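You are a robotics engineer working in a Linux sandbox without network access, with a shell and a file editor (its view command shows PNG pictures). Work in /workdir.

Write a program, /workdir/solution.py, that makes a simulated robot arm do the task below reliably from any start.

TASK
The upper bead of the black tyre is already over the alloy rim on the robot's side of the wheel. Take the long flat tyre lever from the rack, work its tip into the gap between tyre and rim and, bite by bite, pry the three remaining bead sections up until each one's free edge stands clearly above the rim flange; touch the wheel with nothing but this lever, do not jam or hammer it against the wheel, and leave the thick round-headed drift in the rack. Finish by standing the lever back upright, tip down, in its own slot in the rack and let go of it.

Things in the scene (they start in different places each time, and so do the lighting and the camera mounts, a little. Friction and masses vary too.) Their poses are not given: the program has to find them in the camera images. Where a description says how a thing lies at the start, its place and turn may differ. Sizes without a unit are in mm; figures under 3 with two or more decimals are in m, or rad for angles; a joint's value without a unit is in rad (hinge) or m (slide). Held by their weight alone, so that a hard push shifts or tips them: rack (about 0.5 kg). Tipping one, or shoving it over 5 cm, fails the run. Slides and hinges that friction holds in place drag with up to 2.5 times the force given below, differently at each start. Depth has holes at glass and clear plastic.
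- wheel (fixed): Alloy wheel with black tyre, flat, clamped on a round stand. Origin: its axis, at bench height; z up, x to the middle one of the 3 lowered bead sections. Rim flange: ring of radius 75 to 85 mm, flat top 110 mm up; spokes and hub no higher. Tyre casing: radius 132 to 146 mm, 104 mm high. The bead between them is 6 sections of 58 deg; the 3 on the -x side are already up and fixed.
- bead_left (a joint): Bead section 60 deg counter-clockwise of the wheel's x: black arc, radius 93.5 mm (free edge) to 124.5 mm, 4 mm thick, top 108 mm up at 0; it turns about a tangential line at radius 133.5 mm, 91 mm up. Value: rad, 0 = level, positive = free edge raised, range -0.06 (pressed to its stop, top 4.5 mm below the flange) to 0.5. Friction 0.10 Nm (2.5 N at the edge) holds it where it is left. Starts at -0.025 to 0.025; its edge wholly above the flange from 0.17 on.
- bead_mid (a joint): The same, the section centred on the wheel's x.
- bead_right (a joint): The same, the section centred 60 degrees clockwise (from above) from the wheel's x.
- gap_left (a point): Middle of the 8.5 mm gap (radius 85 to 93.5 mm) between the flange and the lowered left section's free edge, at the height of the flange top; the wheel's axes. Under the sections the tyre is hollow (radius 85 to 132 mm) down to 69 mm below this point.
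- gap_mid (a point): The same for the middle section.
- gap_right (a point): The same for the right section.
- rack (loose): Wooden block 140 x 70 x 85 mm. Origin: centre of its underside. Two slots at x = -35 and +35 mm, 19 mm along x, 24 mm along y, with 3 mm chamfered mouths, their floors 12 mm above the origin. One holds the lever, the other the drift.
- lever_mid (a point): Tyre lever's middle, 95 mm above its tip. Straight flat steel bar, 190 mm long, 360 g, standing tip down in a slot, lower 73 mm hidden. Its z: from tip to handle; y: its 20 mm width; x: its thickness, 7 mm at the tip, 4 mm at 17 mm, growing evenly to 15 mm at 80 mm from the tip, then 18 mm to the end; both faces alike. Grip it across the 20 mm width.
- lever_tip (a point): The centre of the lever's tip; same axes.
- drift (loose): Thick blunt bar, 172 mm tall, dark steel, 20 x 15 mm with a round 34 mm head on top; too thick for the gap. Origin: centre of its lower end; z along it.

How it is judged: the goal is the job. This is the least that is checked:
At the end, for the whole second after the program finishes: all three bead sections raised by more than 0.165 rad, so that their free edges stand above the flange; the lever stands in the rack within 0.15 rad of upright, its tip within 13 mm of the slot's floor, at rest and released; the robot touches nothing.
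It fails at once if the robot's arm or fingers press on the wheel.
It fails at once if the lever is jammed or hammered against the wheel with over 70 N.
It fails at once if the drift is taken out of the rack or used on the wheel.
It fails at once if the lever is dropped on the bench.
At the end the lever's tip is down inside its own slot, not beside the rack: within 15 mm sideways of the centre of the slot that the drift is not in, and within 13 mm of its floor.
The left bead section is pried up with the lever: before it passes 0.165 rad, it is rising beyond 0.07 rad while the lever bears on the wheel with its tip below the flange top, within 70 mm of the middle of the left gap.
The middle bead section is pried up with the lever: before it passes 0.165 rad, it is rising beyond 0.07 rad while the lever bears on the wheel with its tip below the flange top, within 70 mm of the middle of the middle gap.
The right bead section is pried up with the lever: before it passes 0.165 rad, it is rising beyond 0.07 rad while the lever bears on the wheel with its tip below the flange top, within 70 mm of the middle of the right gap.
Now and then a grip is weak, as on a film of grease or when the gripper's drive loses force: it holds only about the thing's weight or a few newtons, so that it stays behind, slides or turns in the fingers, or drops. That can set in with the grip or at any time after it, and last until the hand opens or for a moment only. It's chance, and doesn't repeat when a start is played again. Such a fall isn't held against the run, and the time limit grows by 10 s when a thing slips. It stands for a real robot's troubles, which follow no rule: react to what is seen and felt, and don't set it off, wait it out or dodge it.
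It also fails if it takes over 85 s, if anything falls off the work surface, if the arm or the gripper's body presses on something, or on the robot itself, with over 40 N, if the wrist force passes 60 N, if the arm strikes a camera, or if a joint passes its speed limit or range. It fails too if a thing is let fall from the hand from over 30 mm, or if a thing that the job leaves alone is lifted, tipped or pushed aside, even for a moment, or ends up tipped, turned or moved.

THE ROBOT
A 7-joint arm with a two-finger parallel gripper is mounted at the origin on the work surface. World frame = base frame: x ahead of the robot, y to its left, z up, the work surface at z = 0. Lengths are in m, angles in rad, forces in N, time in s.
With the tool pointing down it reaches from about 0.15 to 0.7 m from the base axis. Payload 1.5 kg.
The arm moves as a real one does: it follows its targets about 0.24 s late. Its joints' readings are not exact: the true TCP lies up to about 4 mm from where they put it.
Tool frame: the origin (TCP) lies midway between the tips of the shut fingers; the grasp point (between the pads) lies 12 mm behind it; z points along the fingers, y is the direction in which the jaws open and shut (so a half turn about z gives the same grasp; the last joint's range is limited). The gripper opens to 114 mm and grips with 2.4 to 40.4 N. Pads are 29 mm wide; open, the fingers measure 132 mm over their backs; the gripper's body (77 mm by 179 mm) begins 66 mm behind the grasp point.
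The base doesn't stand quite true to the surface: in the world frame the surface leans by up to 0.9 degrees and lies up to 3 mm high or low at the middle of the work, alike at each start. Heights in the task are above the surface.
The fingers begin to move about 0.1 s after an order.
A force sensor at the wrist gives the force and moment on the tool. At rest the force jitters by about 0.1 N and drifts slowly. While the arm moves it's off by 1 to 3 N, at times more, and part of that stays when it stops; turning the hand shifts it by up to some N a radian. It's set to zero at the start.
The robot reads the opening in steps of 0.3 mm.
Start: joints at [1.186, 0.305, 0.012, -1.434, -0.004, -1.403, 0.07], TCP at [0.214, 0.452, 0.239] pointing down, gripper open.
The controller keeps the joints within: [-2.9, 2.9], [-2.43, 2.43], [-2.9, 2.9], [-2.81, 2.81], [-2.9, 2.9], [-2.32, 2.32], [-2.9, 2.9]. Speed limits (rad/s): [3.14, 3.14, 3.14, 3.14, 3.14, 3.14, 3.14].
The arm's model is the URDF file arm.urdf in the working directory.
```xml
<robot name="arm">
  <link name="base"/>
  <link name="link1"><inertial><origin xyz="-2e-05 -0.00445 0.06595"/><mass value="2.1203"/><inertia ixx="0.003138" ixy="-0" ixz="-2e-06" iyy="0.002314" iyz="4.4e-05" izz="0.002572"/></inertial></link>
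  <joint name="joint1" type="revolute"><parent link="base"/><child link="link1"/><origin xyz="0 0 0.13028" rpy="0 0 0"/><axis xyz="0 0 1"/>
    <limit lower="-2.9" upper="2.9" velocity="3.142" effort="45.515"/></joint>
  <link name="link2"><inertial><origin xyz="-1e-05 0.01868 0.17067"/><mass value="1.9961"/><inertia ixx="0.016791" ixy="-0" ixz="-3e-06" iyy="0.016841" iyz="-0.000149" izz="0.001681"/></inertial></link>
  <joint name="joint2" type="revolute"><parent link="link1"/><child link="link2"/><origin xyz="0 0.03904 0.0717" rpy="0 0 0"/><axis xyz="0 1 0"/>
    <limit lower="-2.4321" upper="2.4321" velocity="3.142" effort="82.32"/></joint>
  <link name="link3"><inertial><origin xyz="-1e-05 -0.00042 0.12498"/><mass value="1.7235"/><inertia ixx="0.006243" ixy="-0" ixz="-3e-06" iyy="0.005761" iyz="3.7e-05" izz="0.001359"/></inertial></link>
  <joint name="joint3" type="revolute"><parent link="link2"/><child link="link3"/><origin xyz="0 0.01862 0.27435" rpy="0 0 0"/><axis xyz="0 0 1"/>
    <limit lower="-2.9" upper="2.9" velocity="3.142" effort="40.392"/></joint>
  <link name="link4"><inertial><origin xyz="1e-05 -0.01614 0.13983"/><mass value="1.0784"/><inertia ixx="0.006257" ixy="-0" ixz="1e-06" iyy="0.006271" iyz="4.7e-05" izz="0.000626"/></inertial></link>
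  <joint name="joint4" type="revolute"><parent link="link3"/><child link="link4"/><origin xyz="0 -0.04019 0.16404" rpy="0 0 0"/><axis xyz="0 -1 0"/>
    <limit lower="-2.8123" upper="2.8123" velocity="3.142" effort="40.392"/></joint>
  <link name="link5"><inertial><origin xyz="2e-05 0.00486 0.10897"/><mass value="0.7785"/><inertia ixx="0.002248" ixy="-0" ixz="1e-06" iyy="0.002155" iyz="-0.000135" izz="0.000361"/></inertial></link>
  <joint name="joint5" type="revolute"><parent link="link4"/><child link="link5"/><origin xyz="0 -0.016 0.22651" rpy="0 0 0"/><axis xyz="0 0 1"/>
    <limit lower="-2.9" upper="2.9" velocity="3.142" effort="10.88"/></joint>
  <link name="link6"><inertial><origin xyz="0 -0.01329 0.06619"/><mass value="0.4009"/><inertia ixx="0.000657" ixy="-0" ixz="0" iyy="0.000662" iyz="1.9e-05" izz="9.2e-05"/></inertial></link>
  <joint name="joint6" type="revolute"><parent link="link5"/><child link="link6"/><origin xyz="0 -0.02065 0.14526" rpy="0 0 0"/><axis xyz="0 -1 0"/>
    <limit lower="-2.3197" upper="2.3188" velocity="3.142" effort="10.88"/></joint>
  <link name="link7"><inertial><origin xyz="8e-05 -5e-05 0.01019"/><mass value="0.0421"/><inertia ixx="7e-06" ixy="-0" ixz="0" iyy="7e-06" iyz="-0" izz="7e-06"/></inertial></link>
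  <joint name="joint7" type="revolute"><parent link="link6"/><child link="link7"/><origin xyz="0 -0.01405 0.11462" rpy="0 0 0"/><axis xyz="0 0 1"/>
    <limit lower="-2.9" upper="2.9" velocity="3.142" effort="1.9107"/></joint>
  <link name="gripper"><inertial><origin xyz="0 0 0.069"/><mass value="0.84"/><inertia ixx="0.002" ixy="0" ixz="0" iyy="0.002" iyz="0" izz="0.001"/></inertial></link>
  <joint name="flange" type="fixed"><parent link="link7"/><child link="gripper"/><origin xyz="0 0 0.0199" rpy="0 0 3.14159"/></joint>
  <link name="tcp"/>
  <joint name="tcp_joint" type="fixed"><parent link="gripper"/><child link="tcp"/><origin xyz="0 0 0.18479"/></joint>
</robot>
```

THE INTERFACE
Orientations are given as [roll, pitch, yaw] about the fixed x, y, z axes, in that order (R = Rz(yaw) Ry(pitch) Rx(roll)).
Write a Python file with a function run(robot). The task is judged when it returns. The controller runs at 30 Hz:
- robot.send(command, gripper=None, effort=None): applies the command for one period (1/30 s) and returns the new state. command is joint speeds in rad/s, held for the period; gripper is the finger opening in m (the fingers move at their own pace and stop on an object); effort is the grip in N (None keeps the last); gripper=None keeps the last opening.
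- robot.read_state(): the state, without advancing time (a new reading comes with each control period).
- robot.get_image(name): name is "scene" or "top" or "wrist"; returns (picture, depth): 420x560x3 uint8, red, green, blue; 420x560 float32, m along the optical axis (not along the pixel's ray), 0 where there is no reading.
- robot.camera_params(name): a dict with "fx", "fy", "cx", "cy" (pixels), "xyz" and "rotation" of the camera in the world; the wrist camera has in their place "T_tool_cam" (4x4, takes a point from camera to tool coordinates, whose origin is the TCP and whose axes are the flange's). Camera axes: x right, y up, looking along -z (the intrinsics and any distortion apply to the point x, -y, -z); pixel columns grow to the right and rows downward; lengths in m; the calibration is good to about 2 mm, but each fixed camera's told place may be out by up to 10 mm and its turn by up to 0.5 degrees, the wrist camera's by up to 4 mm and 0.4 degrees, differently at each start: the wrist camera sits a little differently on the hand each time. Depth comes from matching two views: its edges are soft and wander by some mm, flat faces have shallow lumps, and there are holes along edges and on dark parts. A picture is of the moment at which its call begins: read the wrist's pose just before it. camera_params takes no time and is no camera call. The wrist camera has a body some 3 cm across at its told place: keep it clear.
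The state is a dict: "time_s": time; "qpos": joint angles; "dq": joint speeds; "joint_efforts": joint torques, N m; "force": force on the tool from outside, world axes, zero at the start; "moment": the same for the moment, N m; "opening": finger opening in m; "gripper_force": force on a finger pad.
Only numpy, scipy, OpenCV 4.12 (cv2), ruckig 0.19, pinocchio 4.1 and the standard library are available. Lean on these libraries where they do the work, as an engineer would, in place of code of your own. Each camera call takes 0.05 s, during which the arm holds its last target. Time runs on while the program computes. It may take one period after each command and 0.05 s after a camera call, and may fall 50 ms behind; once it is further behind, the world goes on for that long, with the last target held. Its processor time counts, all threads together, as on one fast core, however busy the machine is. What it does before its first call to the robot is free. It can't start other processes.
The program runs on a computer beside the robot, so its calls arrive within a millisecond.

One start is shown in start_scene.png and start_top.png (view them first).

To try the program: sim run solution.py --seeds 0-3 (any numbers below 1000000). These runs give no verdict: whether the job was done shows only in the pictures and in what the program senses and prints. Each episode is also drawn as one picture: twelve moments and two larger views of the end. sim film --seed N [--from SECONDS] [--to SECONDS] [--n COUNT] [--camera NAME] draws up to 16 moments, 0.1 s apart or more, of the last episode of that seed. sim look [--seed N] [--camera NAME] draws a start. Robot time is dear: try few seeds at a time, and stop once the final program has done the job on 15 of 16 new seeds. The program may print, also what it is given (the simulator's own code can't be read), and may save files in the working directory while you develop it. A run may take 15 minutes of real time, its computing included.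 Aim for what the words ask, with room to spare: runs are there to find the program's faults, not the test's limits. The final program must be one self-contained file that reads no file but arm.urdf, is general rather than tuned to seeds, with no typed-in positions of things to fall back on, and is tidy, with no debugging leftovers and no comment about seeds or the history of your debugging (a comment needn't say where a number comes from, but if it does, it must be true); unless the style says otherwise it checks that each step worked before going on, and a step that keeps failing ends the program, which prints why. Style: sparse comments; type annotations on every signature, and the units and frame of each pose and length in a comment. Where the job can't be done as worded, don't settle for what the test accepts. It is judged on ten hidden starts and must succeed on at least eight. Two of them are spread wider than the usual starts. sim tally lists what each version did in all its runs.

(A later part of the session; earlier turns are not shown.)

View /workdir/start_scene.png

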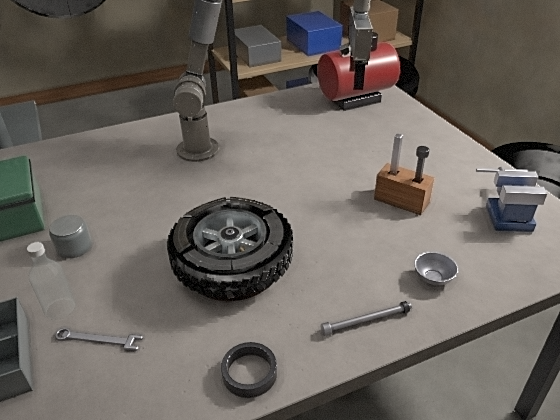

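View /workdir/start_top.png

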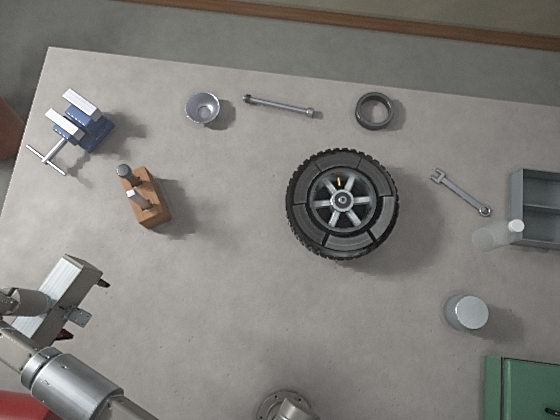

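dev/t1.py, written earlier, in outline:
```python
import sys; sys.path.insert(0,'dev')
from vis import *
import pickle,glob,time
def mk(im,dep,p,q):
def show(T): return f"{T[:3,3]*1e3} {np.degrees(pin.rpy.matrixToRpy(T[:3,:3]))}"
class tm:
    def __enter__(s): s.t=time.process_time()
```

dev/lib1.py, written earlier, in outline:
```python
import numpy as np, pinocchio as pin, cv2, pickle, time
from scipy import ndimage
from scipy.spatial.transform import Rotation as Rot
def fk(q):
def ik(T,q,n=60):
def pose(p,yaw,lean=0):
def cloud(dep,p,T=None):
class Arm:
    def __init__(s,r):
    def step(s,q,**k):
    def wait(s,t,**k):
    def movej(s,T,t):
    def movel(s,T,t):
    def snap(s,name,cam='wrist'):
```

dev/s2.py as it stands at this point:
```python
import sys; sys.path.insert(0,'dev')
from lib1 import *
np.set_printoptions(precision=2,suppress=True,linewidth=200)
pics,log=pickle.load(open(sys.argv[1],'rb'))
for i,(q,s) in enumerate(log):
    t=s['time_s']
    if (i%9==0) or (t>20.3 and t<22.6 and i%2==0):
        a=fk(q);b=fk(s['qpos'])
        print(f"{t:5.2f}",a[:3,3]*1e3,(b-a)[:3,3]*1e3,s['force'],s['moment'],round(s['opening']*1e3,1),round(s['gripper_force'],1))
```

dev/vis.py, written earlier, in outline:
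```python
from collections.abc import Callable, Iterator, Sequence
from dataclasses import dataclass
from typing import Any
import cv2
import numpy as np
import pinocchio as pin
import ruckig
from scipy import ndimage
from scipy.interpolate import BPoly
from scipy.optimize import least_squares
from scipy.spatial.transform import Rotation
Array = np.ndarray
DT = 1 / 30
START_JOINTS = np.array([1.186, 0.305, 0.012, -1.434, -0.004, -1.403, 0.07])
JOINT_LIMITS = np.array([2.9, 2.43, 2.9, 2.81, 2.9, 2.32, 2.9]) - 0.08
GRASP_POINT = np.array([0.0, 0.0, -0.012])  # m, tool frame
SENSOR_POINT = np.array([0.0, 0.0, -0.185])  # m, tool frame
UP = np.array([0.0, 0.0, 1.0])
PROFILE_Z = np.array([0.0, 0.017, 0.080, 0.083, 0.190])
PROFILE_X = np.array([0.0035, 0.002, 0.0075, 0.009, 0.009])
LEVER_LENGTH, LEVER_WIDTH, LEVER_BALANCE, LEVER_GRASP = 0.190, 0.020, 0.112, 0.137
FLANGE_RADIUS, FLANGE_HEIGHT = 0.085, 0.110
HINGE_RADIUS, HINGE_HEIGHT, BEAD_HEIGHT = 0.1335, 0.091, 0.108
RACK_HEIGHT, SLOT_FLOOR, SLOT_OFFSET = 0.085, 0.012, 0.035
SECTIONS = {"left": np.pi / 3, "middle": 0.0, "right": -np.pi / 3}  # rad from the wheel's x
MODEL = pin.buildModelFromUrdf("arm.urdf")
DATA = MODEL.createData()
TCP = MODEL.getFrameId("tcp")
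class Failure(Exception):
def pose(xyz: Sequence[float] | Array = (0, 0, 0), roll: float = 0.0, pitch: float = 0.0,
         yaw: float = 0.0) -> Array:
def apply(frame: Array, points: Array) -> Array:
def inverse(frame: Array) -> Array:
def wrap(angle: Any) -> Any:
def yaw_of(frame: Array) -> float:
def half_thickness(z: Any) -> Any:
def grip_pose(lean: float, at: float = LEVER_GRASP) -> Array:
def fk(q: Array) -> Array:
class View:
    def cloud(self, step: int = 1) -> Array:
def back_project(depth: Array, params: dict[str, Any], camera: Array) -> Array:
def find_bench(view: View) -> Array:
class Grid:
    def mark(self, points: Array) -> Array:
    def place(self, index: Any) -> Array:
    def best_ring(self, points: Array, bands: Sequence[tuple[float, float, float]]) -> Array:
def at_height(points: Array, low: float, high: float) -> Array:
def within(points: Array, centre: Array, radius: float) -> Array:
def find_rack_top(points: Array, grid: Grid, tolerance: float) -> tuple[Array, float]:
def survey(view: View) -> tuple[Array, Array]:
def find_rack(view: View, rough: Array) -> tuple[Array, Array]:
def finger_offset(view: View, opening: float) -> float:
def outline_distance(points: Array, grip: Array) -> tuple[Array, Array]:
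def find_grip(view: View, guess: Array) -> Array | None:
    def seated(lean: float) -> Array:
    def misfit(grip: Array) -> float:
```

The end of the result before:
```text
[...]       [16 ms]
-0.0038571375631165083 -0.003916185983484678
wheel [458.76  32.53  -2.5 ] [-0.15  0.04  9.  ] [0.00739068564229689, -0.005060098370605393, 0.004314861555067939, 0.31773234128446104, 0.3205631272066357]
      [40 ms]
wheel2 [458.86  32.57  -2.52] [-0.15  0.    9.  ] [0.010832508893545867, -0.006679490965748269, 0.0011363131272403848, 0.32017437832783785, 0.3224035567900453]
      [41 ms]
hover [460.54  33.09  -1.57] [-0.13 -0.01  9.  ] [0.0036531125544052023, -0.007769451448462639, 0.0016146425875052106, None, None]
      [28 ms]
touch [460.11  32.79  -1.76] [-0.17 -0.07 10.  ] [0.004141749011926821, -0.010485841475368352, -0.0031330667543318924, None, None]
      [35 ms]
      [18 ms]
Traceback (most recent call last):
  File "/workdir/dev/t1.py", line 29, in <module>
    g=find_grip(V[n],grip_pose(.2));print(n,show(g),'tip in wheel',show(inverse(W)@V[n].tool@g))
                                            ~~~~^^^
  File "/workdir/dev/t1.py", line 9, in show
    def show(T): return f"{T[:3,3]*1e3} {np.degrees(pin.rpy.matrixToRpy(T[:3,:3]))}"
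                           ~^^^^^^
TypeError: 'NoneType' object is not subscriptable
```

```bash
cd /workdir; cat > dev/t2.py <<'E'
import sys; sys.path.insert(0,'dev')
from t1 import *
def polar(im,p,T,W):
    a,r=np.meshgrid(np.radians(np.arange(130,-130,-.2)),np.arange(.100,.070,-.000125))
    P=np.dstack([r*np.cos(a),r*np.sin(a),np.where(r>.089,.108,.11)]).reshape(-1,3)
    C=apply(inverse(T@p['T_tool_cam'])@W,P)
    u=(C[:,0]/-C[:,2]*p['fx']+p['cx']).reshape(a.shape).astype('f4');v=(-C[:,1]/-C[:,2]*p['fy']+p['cy']).reshape(a.shape).astype('f4')
    o=cv2.remap(im[...,::-1].copy(),u,v,cv2.INTER_LINEAR);o=((o/255)**.6*255).astype('u1')
    for rr in(.075,.085,.0935): o[round((.1-rr)/.000125),::4]=(0,0,255)
    return o
if __name__=='__main__':
  out=[]
  for f in sorted(glob.glob('dev/p1_*')):
    pics,log=pickle.load(open(f,'rb'));V={p['name']:mk(p['im'],p['dep'],p['p'],p['q']) for p in pics}
    off=finger_offset(V['rack'],.114)
    for p in pics:
        if 'T_tool_cam' in p['p']: p['p']['T_tool_cam'][1,3]-=off
    V={p['name']:mk(p['im'],p['dep'],p['p'],p['q']) for p in pics};PP={p['name']:p for p in pics}
    w,r=survey(V['top'])
    s,l=find_rack(V['rack'],r);print('slot',show(s),'lever',show(l))
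    s,l=find_rack(V['pre'],r);print('slot',show(s),'lever',show(l))
    for n in('wheel','hover','touch'):
        W=fit_flange(V[n],find_bench(V[n])@w,True);W=find_wheel_turn(V[n],W);print(n,show(W))
        out.append(polar(PP[n]['im'],PP[n]['p'],V[n].tool,W))
    for n in('at','grip','lift','hover','touch'):
        with tm():
            g=find_grip(V[n],grip_pose(.2))
            if g is not None:print(n,show(g),'tip in wheel',show(pose(yaw=yaw_of(W))@inverse(W)@V[n].tool@g),'world',show(V[n].tool@g))
  cv2.imwrite('dev/a.png',np.vstack(out))
E
OMP_NUM_THREADS=1 python3 dev/t2.py
```

View /workdir/dev/a.png

```text
slot [498.19 342.17   7.81] [-0.3   0.16 14.04] lever [496.58 341.71   6.62] [-0.3   2.57 14.02]
Traceback (most recent call last):
  File "/workdir/dev/t2.py", line 21, in <module>
    s,l=find_rack(V['pre'],r);print('slot',show(s),'lever',show(l))
        ~~~~~~~~~^^^^^^^^^^^^
  File "/workdir/dev/vis.py", line 211, in find_rack
    raise Failure("the lever is not standing in the rack")
vis.Failure: the lever is not standing in the rack
```

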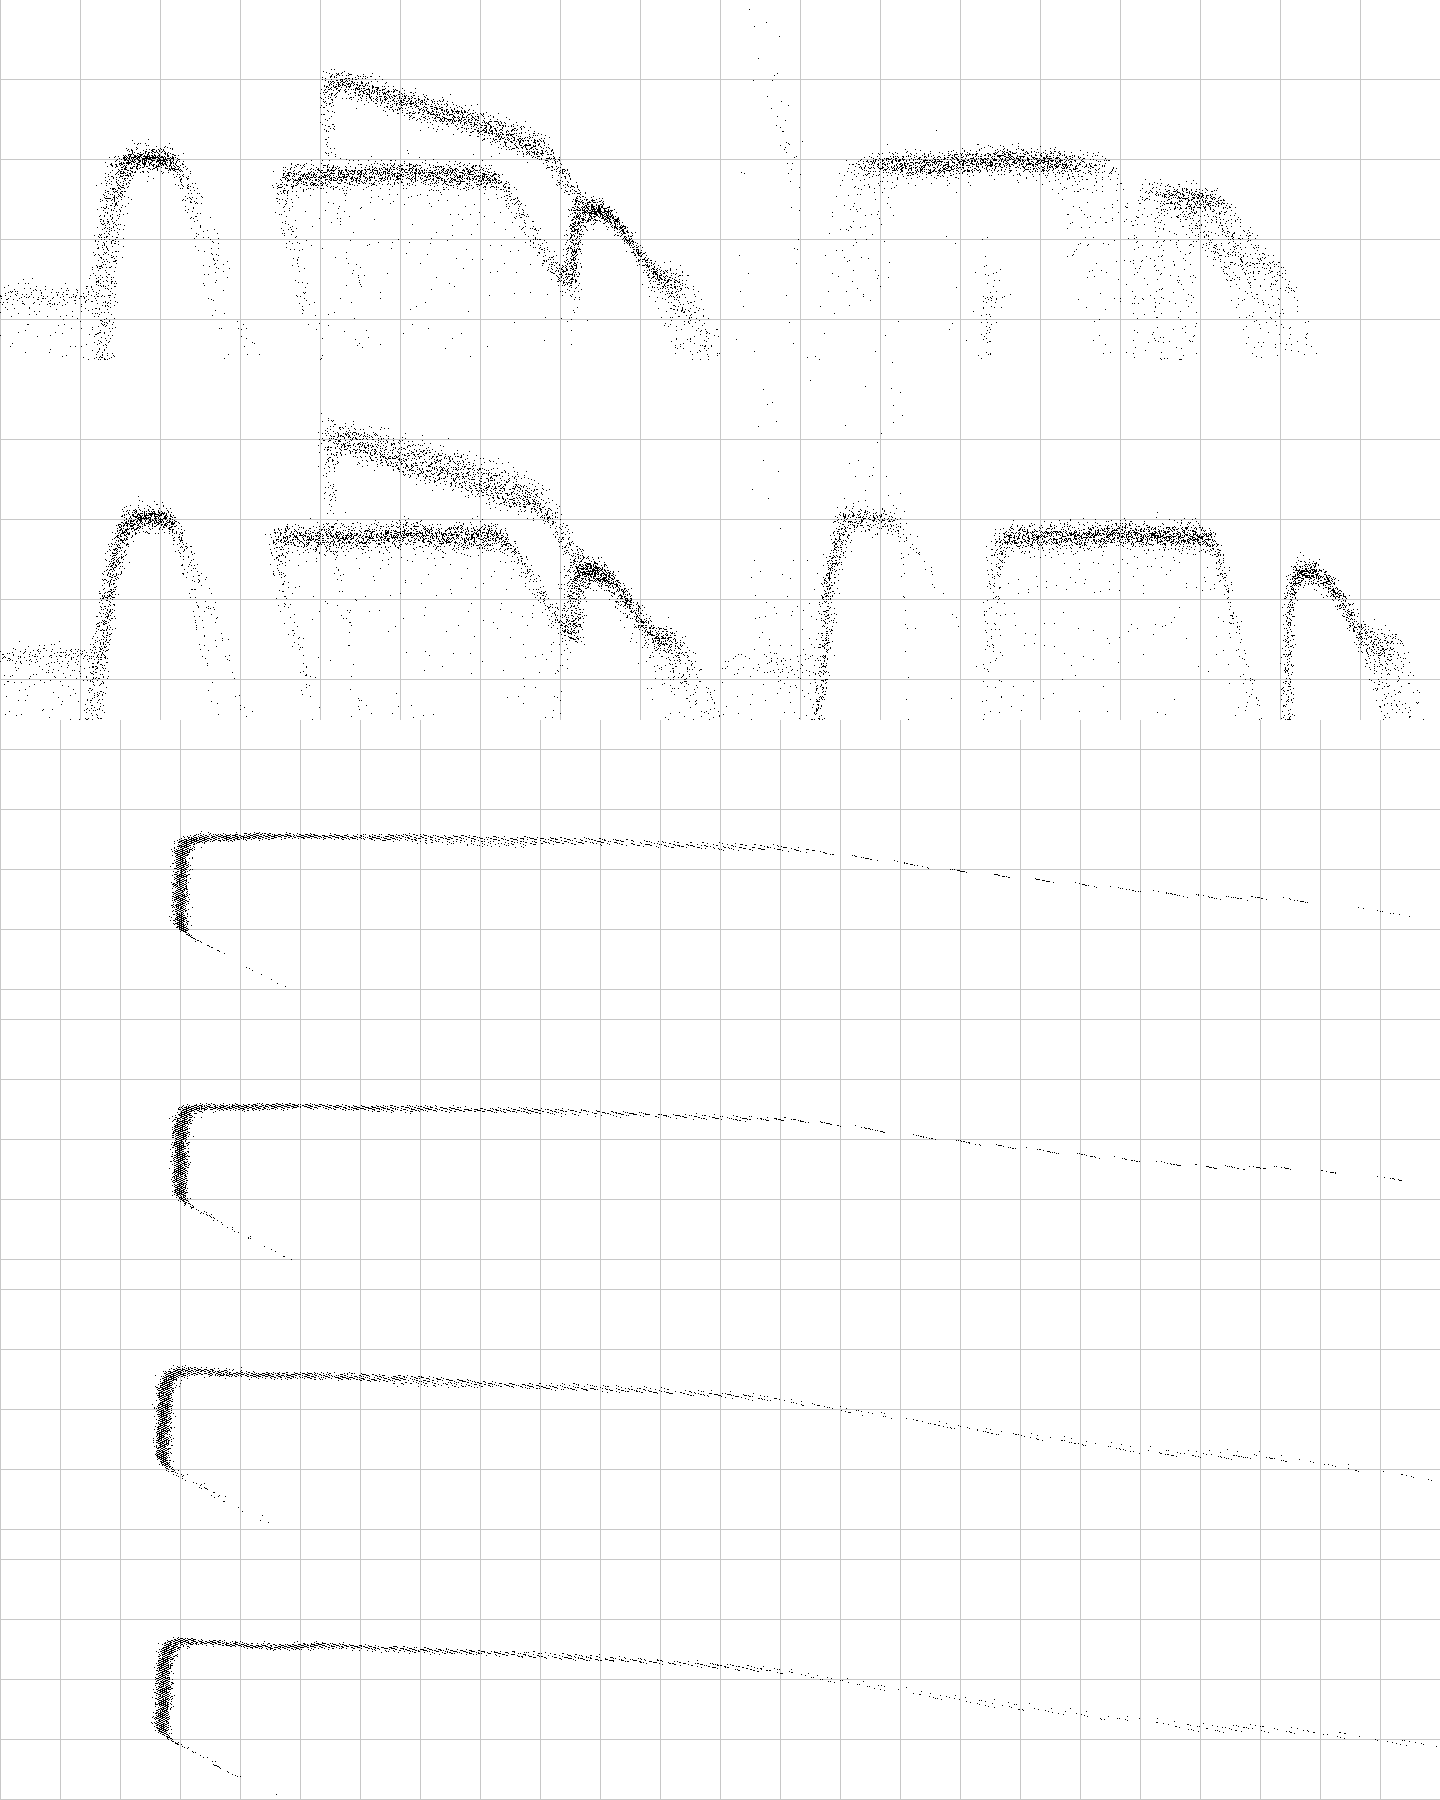

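```bash
cd /workdir; sed -i "/find_rack(V\['pre'\]/d" dev/t2.py; OMP_NUM_THREADS=1 python3 dev/t2.py
```

View /workdir/dev/a.png

```text
slot [498.19 342.17   7.81] [-0.3   0.16 14.04] lever [496.58 341.71   6.62] [-0.3   2.57 14.02]
wheel [458.75  28.67  -2.5 ] [-0.15  0.04  9.  ]
hover [460.53  29.23  -1.56] [-0.13 -0.01  9.  ]
touch [460.1   28.93  -1.75] [-0.17 -0.07 10.  ]
      [18 ms]
grip [-39.33   0.   127.46] [180.   -14.28   0.  ] tip in wheel [ 38.05 314.84   9.8 ] [-0.08  2.32 16.05] world [498.13 343.79   7.28] [-0.26  2.26 16.04]
      [16 ms]
lift [-39.51   0.   129.92] [180.   -13.91   0.  ] tip in wheel [ 36.95 314.43 157.25] [ 0.06  1.98 15.55] world [496.77 343.79 154.72] [-0.11  1.93 15.54]
      [15 ms]
hover [-39.81   0.   129.91] [180.   -14.02   0.  ] tip in wheel [ 75.95   9.93 139.04] [-0.04 -2.98 -0.1 ] world [535.8   39.23 137.4 ] [-0.2  -3.08 -0.09]
      [15 ms]
touch [-39.93   0.   129.8 ] [180.   -14.09   0.  ] tip in wheel [67.28 10.18 72.34] [-0.04 -2.91 -0.07] world [527.25  39.31  70.68] [-0.19 -3.01 -0.07]
      [16 ms]
slot [598.59 358.94   7.48] [-0.05 -0.04 -3.3 ] lever [596.85 358.49   6.62] [-0.05  2.41 -3.3 ]
wheel [573.78   0.52  -1.64] [ 0.07 -0.08 17.  ]
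hover [574.68   0.83  -0.88] [ 0.04 -0.11 17.  ]
touch [575.19   0.48  -0.84] [ 0.09 -0.02 17.  ]
at [-37.94   0.   127.97] [180.   -14.05   0.  ] tip in wheel [ 24.59 356.95   8.22] [-0.05  1.98 -5.11] world [599.78 357.42   7.94] [ 0.04  2.   -5.1 ]
      [17 ms]
grip [-37.29   0.   128.01] [180.  -13.8   0. ] tip in wheel [ 25.2  356.77   8.06] [-0.08  1.73 -5.01] world [600.4  357.23   7.77] [ 0.01  1.75 -5.  ]
      [16 ms]
lift [-36.88   0.   133.58] [180.   -12.73   0.  ] tip in wheel [ 25.29 356.01 152.53] [-0.07  0.69 -5.22] world [600.51 356.25 152.25] [ 0.02  0.71 -5.22]
      [16 ms]
hover [-36.94   0.   133.51] [180.   -12.75   0.  ] tip in wheel [ 91.88  -1.49 136.28] [-0.4  -4.34 -0.06] world [667.11  -1.22 135.41] [-0.31 -4.33 -0.07]
      [16 ms]
touch [-37.14   0.   133.33] [180.   -12.83   0.  ] tip in wheel [ 85.97  -2.04 109.92] [-0.35 -4.74 -0.4 ] world [661.19  -1.74 109.05] [-0.26 -4.73 -0.41]
      [17 ms]
```

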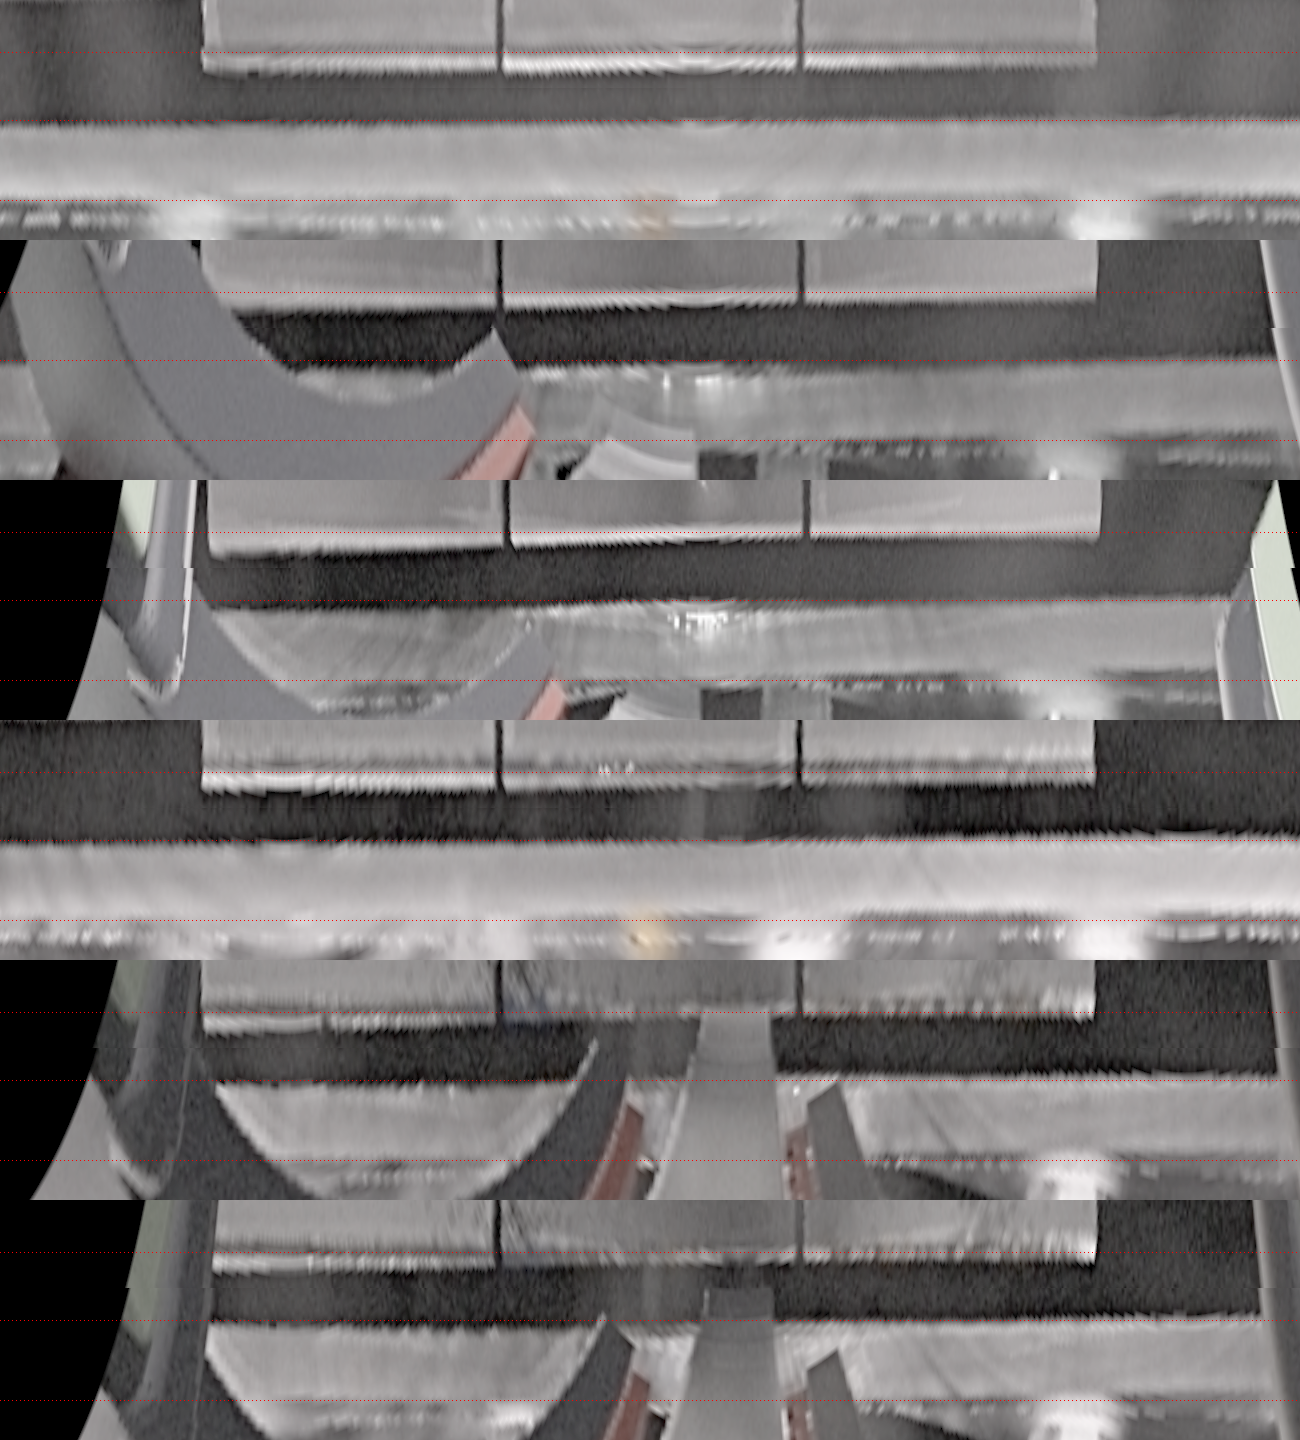

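```bash
cd /workdir; cat > dev/s2.py <<'E'
import sys; sys.path.insert(0,'dev')
from lib1 import *
np.set_printoptions(precision=2,suppress=True,linewidth=200)
for f in ('dev/p1_0.582.pkl','dev/p1_0.454.pkl'):
  pics,log=pickle.load(open(f,'rb'))
  for i,(q,s) in enumerate(log):
    t=s['time_s']
    if 10.3<t<10.55 or 10.95<t<11.55:
        b=fk(s['qpos'])
        print(f"{t:5.2f}",b[:3,3]*1e3,s['force'],s['moment'],round(s['opening']*1e3,1),round(s['gripper_force'],1))
  print()
E
python3 dev/s2.py
```

```text
10.32 [610.05 356.35 140.74] [ 1.97 -2.3   0.3 ] [-0.07  0.07 -0.05] 23.6 0.0
10.35 [610.11 356.43 140.76] [ 2.32 -2.19 -0.44] [-0.08  0.06 -0.04] 19.8 22.5
10.38 [610.09 356.41 140.76] [ 2.01 -1.72 -0.03] [-0.08  0.09 -0.05] 19.8 40.0
10.42 [610.11 356.34 140.75] [ 2.13 -2.12  0.47] [-0.05  0.05 -0.04] 19.8 40.0
10.45 [610.08 356.36 140.75] [ 2.03 -1.94  0.15] [-0.05  0.04 -0.04] 19.8 40.0
10.48 [610.1  356.37 140.75] [ 2.24 -1.85  0.35] [-0.06  0.06 -0.04] 19.8 40.0
10.52 [610.1  356.36 140.75] [ 2.05 -1.86  0.29] [-0.05  0.06 -0.03] 19.8 40.0
10.97 [610.09 356.36 140.75] [ 2.04 -1.84  0.42] [-0.05  0.05 -0.04] 19.8 40.0
11.00 [610.09 356.37 140.75] [ 2.14 -1.86  0.32] [-0.05  0.06 -0.05] 19.8 40.0
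11.03 [610.1  356.36 140.75] [ 2.05 -1.94  0.43] [-0.06  0.05 -0.04] 19.8 40.0
11.07 [610.1  356.37 140.75] [ 2.09 -1.84  0.36] [-0.05  0.05 -0.05] 19.8 40.0
11.10 [610.09 356.36 140.74] [ 2.05 -1.98  0.4 ] [-0.06  0.06 -0.04] 19.8 40.0
11.13 [610.09 356.36 140.74] [ 2.07 -2.02  0.33] [-0.05  0.06 -0.04] 19.8 40.0
11.17 [610.09 356.36 140.76] [ 1.93 -1.79  0.29] [-0.05  0.04 -0.04] 19.8 40.0
11.20 [609.91 356.17 140.75] [ 1.81 -1.62  0.26] [-0.03  0.   -0.04] 19.8 30.7
11.23 [609.65 356.04 140.73] [ 2.08 -1.13  0.69] [ 0.04 -0.01 -0.02] 19.8 25.4
11.27 [609.21 355.83 140.74] [ 2.1  -1.65  0.45] [ 0.1  -0.03 -0.07] 19.8 24.2
11.30 [608.5  355.81 140.84] [ 1.81 -1.46 -1.49] [ 0.18  0.08 -0.04] 19.8 23.9
11.33 [607.75 355.37 141.16] [ 1.55 -1.85 -2.87] [ 0.06  0.13 -0.05] 19.8 23.9
11.37 [607.16 355.01 142.05] [ 1.14 -2.36 -2.73] [-0.01  0.22 -0.05] 19.8 23.9
11.40 [607.39 355.07 143.61] [ 1.89 -2.03 -2.95] [ 0.03  0.18 -0.03] 19.8 23.9
11.43 [607.84 355.14 145.63] [ 2.54 -2.2  -3.65] [ 0.02  0.1  -0.04] 19.8 23.9
11.47 [607.71 355.07 147.76] [ 2.25 -1.87 -5.87] [ 0.05  0.19 -0.02] 19.8 40.0
11.50 [607.46 355.08 150.44] [ 1.82 -1.78 -6.66] [ 0.16  0.26 -0.02] 19.8 40.0
11.53 [607.5  355.24 154.16] [ 1.84 -2.04 -5.37] [ 0.04  0.23 -0.03] 19.8 40.0

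10.32 [509.23 347.91 140.14] [-1.3  -0.52 -0.3 ] [-0.08  0.13 -0.01] 23.6 0.1
10.35 [509.48 347.64 140.19] [ 0.48 -0.52 -2.43] [-0.37  0.03 -0.08] 19.8 26.2
10.38 [509.47 347.66 140.14] [-0.87 -0.04 -0.94] [-0.11  0.1   0.02] 19.8 39.6
10.42 [509.45 347.56 140.13] [-1.13 -0.63 -0.79] [-0.18  0.05 -0.05] 19.8 39.6
10.45 [509.44 347.66 140.13] [-1.12 -0.13 -0.37] [-0.12  0.08  0.02] 19.8 39.6
10.48 [509.43 347.65 140.13] [-0.8  -0.44 -0.42] [-0.14  0.05 -0.02] 19.8 39.6
10.52 [509.44 347.63 140.12] [-0.94 -0.52 -0.37] [-0.11  0.06 -0.02] 19.8 39.6
10.97 [509.42 347.65 140.13] [-0.81 -0.42 -0.43] [-0.18  0.02 -0.01] 19.8 39.6
11.00 [509.43 347.66 140.13] [-0.79 -0.57 -0.5 ] [-0.17  0.   -0.02] 19.8 39.6
11.03 [509.42 347.66 140.13] [-0.75 -0.43 -0.43] [-0.18 -0.   -0.01] 19.8 39.6
11.07 [509.42 347.66 140.13] [-0.75 -0.47 -0.46] [-0.19 -0.   -0.02] 19.8 39.6
11.10 [509.42 347.65 140.13] [-0.73 -0.51 -0.43] [-0.19 -0.01 -0.02] 19.8 39.6
11.13 [509.42 347.64 140.12] [-0.72 -0.5  -0.49] [-0.22 -0.02 -0.02] 19.8 39.6
11.17 [509.43 347.62 140.13] [-0.54 -0.69 -0.49] [-0.2  -0.04 -0.03] 19.8 39.6
11.20 [509.34 347.61 140.13] [-0.46 -0.37 -0.33] [-0.13 -0.1  -0.02] 19.8 39.6
11.23 [509.11 347.54 140.11] [-0.33 -0.12 -0.15] [-0.04 -0.16 -0.02] 19.8 39.6
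11.27 [508.65 347.39 140.09] [-0.1  -0.05 -0.63] [ 0.02 -0.13 -0.01] 19.8 39.6
11.30 [507.76 347.08 140.09] [-0.86  0.56 -1.69] [ 0.03  0.   -0.  ] 19.8 39.6
11.33 [506.6  346.31 140.15] [-1.78  0.35 -2.16] [-0.19  0.16 -0.03] 19.8 40.1
11.37 [505.89 345.76 140.58] [-1.62  0.02 -3.58] [-0.09  0.3   0.02] 19.8 27.1
11.40 [505.89 345.65 142.  ] [-0.94 -0.81 -4.81] [-0.12  0.2  -0.02] 19.8 24.7
11.43 [505.8  345.92 144.33] [-2.05 -0.66 -5.9 ] [-0.05  0.3  -0.01] 19.8 40.0
11.47 [505.98 346.07 147.53] [-1.16 -0.45 -5.2 ] [-0.07  0.32 -0.01] 19.8 40.0
11.50 [506.53 346.24 151.52] [-1.85 -0.46 -4.74] [-0.07  0.27 -0.02] 19.8 40.0
11.53 [507.24 346.38 156.11] [-1.34 -1.36 -4.24] [-0.07  0.22 -0.01] 19.8 40.0
```

```bash
cd /workdir; cat > dev/part_arm.py <<'E'
# ---------------------------------------------------------------- arm

def solve_ik(goal: Array, held: Array, seed: Array, rows: Sequence[int] = range(6),
             mobility: Sequence[float] = (1, 1, 0.1, 1, 1, 1, 1)) -> Array | None:
    """Joints that put the frame `held` (tool frame) at `goal`, in the given rows of its local twist."""
    q, rows, weights = seed.copy(), list(rows), np.asarray(mobility, float)
    to_held = pin.SE3(held).toActionMatrixInverse()
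    for _ in range(60):
        miss = inverse(fk(q) @ held) @ goal
        error = np.r_[miss[:3, 3], pin.log3(miss[:3, :3])][rows]
        if np.abs(error).max() < 2e-5:
            return q if (np.abs(q) < JOINT_LIMITS).all() and q[3] < -0.3 else None
        jacobian = (to_held @ pin.computeFrameJacobian(MODEL, DATA, q, TCP, pin.LOCAL))[rows]
        step = weights * (jacobian.T @ np.linalg.solve(
            jacobian * weights @ jacobian.T + 1e-6 * np.eye(len(rows)), error))
        q += step * min(1.0, 0.3 / np.abs(step).max())
    return None


def posture(goal: Array, held: Array) -> Array | None:
    """Elbow-up joints for a pose of the frame `held` (tool frame)."""
    tool = goal @ inverse(held)
    bearing = np.arctan2(tool[1, 3], tool[0, 3])
    turn = wrap(bearing - np.arctan2(tool[1, 0], tool[0, 0]))
    return solve_ik(goal, held, np.array([bearing, 0.4, 0, -1.4, 0, -1.3, turn]))


def progress(cruise: float, ramp: float) -> Iterator[float]:
    """A jerk-limited run from 0 to 1, a value per period; `cruise` s at full speed, `ramp` s to reach it."""
    job, run_up = ruckig.InputParameter(1), ruckig.Trajectory(1)
    speed = 1 / max(cruise, ramp)
    job.target_position, job.max_velocity = [1.0], [speed]
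    job.max_acceleration, job.max_jerk = [1.5 * speed / ramp], [4.5 * speed / ramp ** 2]
    ruckig.Ruckig(1).calculate(job, run_up)
    for time in np.arange(DT, run_up.duration + DT, DT):
        yield run_up.at_time(min(time, run_up.duration))[0][0]


class Arm:
    def __init__(self, robot: Any) -> None:
        self.robot = robot
        self.state = robot.read_state()
        # The servo starts from the nominal joints; the first readings have not yet settled on them.
        near = np.abs(self.state["qpos"] - START_JOINTS).max() < 0.02
        self.target = (START_JOINTS if near else self.state["qpos"]).copy()
        self.camera_shift = 0.0  # m, along the tool's y
        self.watch: Callable[[], None] | None = None

    def step(self, q: Array, **hand: float) -> None:
        speed = (q - self.target) / DT
        speed /= max(1.0, np.abs(speed).max() / 2.4)
        self.target = self.target + speed * DT
        self.state = self.robot.send(speed, **hand)
        if self.watch:
            self.watch()

    def hold(self, seconds: float, **hand: float) -> None:
        for _ in range(max(1, round(seconds / DT))):
            self.step(self.target, **hand)

    def settle(self) -> None:
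        self.hold(0.27)
        for _ in range(15):
            if np.abs(self.state["dq"]).max() < 0.015:
                break
            self.hold(DT)

    def tool(self) -> Array:
        return fk(self.state["qpos"])

    def aim(self) -> Array:
        return fk(self.target)

    def look(self, name: str = "wrist") -> View:
        self.state = self.robot.read_state()
        tool = self.tool()
        colour, depth = self.robot.get_image(name)
        params = self.robot.camera_params(name)
        if name == "wrist":
            camera = tool @ pose((0, -self.camera_shift, 0)) @ params["T_tool_cam"]
        else:
            camera = pose(params["xyz"], *params["rotation"])
        return View(colour, back_project(depth, params, camera), tool)

    def travel(self, goal: Array, held: Array, via: Sequence[Array] = ()) -> None:
        """Blend the joints to a pose of `held`, its origin on a Bezier curve with inner points `via`."""
        start, end = self.target.copy(), posture(goal, held)
        if end is None:
            raise Failure(f"cannot reach {goal[:3, 3].round(3)}")
        corners = np.array([(self.aim() @ held)[:3, 3], *via, goal[:3, 3]])
        curve = BPoly(corners[:, None], [0, 1])
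        length = np.linalg.norm(np.diff(corners, axis=0), axis=1).sum()
        for s in progress(max(np.abs(end - start).max() / 1.3, length / 0.4), 0.5):
            blend = start + s * (end - start)
            q = solve_ik(pose(curve(s)), held, blend, range(3), (1, 1, 0.1, 1, 0.1, 1, 0))
            self.step(blend if q is None else q)

    def trace(self, path: Callable[[float], Array], held: Array, seconds: float,
              stop: Callable[[], bool] | None = None, planar: bool = False) -> bool:
        """Lead `held` along path(0..1); False if `stop` cut it short.

        `planar` locks joints 3 and 5 and leaves the turn about `held`'s x free, which
        lets the wrist pass through straight without spinning.
        """
        freedom = ((0, 1, 2, 4, 5), (1, 1, 0, 1, 0, 1, 1)) if planar else ()
        for s in progress(seconds, 0.3):
            q = solve_ik(path(s), held, self.target, *freedom)
            if q is None:
                raise Failure("the path leaves the arm's reach")
            self.step(q)
            if stop and stop():
                return False
        return True

    def line(self, goal: Array, held: Array, speed: float, stop: Callable[[], bool] | None = None,
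             planar: bool = False) -> bool:
        start = self.aim() @ held
        shift, turn = goal[:3, 3] - start[:3, 3], pin.log3(start[:3, :3].T @ goal[:3, :3])

        def path(s: float) -> Array:
            return pin.SE3(start[:3, :3] @ pin.exp3(s * turn), start[:3, 3] + s * shift).homogeneous

        seconds = max(np.linalg.norm(shift) / speed, np.linalg.norm(turn) / 0.7)
        return self.trace(path, held, seconds, stop, planar)


E
cat dev/part_head.py dev/part_vision.py dev/part_arm.py > dev/vis.py
cat > dev/probe2.py <<'E'
import sys; sys.path.insert(0,'/workdir/dev')
from vis import *
import pickle,time
np.set_printoptions(precision=2,suppress=True,linewidth=200)
def show(T): return f"{T[:3,3]*1e3} {np.degrees(pin.rpy.matrixToRpy(T[:3,:3]))}"
def run(robot):
    a=Arm(robot);log=[];tag=['']
    a.watch=lambda:log.append((tag[0],a.target.copy(),a.state))
    I=np.eye(4)
    w,r=survey(a.look('top'))
    a.travel(r@pose((-.04,0,.27),np.pi,-.3),I);a.settle()
    a.camera_shift=finger_offset(a.look(),.114)
    slot,lev=find_rack(a.look(),r);print(show(slot),show(lev))
    g=grip_pose(.15)
    a.hold(DT,gripper=.05,effort=40)
    a.travel(lev@pose((0,0,.075)),g);a.line(lev,g,.1);a.settle();a.hold(.6,gripper=0)
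    print(show(find_grip(a.look(),g)))
    a.line(pose((0,0,.095))@lev,g,.1);a.settle()
    g=find_grip(a.look(),g);print(show(g))
    a.travel(w@pose((0,0,.17)),g,[apply(slot,np.array([0,-.08,.2]))]);a.settle()
    v=a.look();W=find_wheel_turn(v,fit_flange(v,find_bench(v)@w,True));print(show(W));g=find_grip(v,g);print(show(g))
    def at(site,tilt,depth,lift): return site@pose((.085,0,.11),pitch=-tilt)@pose((half_thickness(depth)+lift,0,-depth))
    sites={}
    for name,sec in (('left',np.pi/3),('mid',0)):
        site=W@pose(yaw=sec);planar=name=='mid'
        if planar:
            rel=wrap(yaw_of(site)-np.arctan2(site[1,3],site[0,3]));print('rel',rel)
        if not planar:
            tag[0]='air0';a.travel(pose((0,0,.05))@at(site,.09,0,0),g);a.settle();tag[0]='air'
            a.trace(lambda s:pose((0,0,.05))@at(site,.09+.78*s,0,0),g,2);a.hold(.6)
        tag[0]=name+'go';a.travel(at(site,.09,-.008,.0015),g);a.settle();a.hold(.2)
        v=a.look();W=fit_flange(v,W,False);g=find_grip(v,g);site=W@pose(yaw=sec);print(show(W),show(g),show(inverse(site)@v.tool@g))
        sites[name]=(site,g)
        tag[0]=name+'down';a.line(at(site,.09,.0012,.0015),g,.015);a.hold(.4)
        tag[0]=name+'in';a.line(at(site,.09,.0012,-.001),g,.006);a.hold(.3)
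        f0=a.state['force'].copy();tag[0]=name+'ins'
        ok=a.trace(lambda s:at(site,.09,.0012+.036*s,-.001),g,1.8,lambda:a.state['force'][2]-f0[2]>12);a.hold(.3)
        print('inserted',ok)
        if not ok: a.line(at(site,.09,-.01,0),g,.03);continue
        h=g@pose((0,0,.037));tag[0]=name+'pry'
        a.trace(lambda s:at(site,.09+.78*s,.037,-.001)@pose((0,0,.037)),h,2.5,None,planar);a.hold(.4)
        v=a.look();print('pried',bead_angle(v,W,sec),show(find_grip(v,g)))
        tag[0]=name+'lift';a.line(a.aim()@h@pose((.007,0,0)),h,.012,None,planar);a.hold(.4)
        v=a.look();print('lifted',bead_angle(v,W,sec),show(find_grip(v,g)))
        tag[0]=name+'out';a.line(a.aim()@h@pose((-.003,0,.05)),h,.05,None,planar);a.hold(.4)
        v=a.look();print('out',bead_angle(v,W,sec),show(find_grip(v,g)))
    pickle.dump((log,sites),open(f'/workdir/dev/p2_{w[0,3]:.3f}.pkl','wb'))
E
sim run dev/probe2.py --seeds 0-1
```

```text
seed 0: ran (41.95 s, 0.05 s of it while the program computed)
  peaks (forces smoothed over 0.04 s; joint_speed as a share of its limit): {'wrist_N': 7.81, 'joint_speed': 0.43}
  printed:
    [598.97 358.99   7.46] [-0.05 -0.04 -2.96] [597.3  358.85   6.47] [-0.05  2.35 -2.96]
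    [-18.45   0.   122.34] [180.    -8.37   0.  ]
    [-18.52   0.   122.35] [180.   -8.4   0. ]
    [574.67   0.55  -0.96] [-0.02 -0.11 18.  ]
    [-18.66   0.   122.22] [180.    -8.47   0.  ]
    [573.75  -2.88  -0.76] [-0.29  0.36 18.  ] [-18.77   0.   122.22] [180.    -8.51   0.  ] [ 91.68   0.51 119.05] [-0.25 -5.63 -0.01]
    inserted True
    pried 0.10613174696316124 [-18.18   0.   122.11] [180.   -8.2   0. ]
    lifted 0.180397774277142 [-19.9    0.   121.94] [180.    -8.89   0.  ]
    out 0.2976179258999383 [-18.88   0.   122.02] [180.    -8.46   0.  ]
    rel 0.31921594314737245
    [574.83  -0.14  -0.76] [ 0.04  0.03 18.  ] [-18.72   0.   122.3 ] [180.    -8.47   0.  ] [ 87.87  -1.6  119.03] [-0.26 -4.94 -0.01]
    inserted True
    pried 0.07624555581547587 [-18.9    0.   122.01] [180.    -8.51   0.  ]
    lifted 0.2159310412110802 [-20.02   0.   121.89] [180.    -8.94   0.  ]
    out 0.36043600311196233 [-18.3    0.   122.11] [180.    -8.27   0.  ]
seed 1: ran (42.58 s, 0.05 s of it while the program computed)
  peaks (forces smoothed over 0.04 s; joint_speed as a share of its limit): {'wrist_N': 8.24, 'joint_speed': 0.43}
  printed:
    [497.89 341.7    7.79] [-0.3   0.16 14.47] [496.04 341.1    6.78] [-0.3   2.94 14.46]
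    [-17.77   0.   123.3 ] [180.    -7.91   0.  ]
    [-18.07   0.   123.34] [180.    -8.03   0.  ]
    [459.74  28.54  -1.84] [-0.21 -0.03  9.  ]
    [-18.07   0.   123.15] [180.    -8.05   0.  ]
    [459.65  27.64  -1.43] [-0.45  0.14  9.  ] [-17.7    0.   123.22] [180.    -7.89   0.  ] [ 89.87   0.48 118.6 ] [ 0.01 -5.65 -0.04]
    inserted True
    pried 0.11398047759656915 [-17.24   0.   123.21] [180.    -7.69   0.  ]
    lifted 0.12049430378134468 [-20.53   0.   122.77] [180.    -9.01   0.  ]
    out 0.12114002540476804 [-26.65   0.   121.59] [180.  -11.5   0. ]
    rel 0.09703429787413675
    [460.84  28.77  -1.43] [-0.15 -0.    9.  ] [-26.25   0.   121.88] [180.  -11.3   0. ] [ 79.29   0.02 117.57] [-0.21 -1.57 -0.01]
    inserted True
    pried 0.09713341078762638 [-26.24   0.   121.71] [180.   -11.29   0.  ]
    lifted 0.17631215316101273 [-27.63   0.   121.5 ] [180.   -11.87   0.  ]
    out 0.3431428482787936 [-27.22   0.   121.62] [180.   -11.64   0.  ]
seed 0 drawn, picture: /workdir/pics/film_10_0.png
seed 1 drawn, picture: /workdir/pics/film_10_1.png
2 run
```

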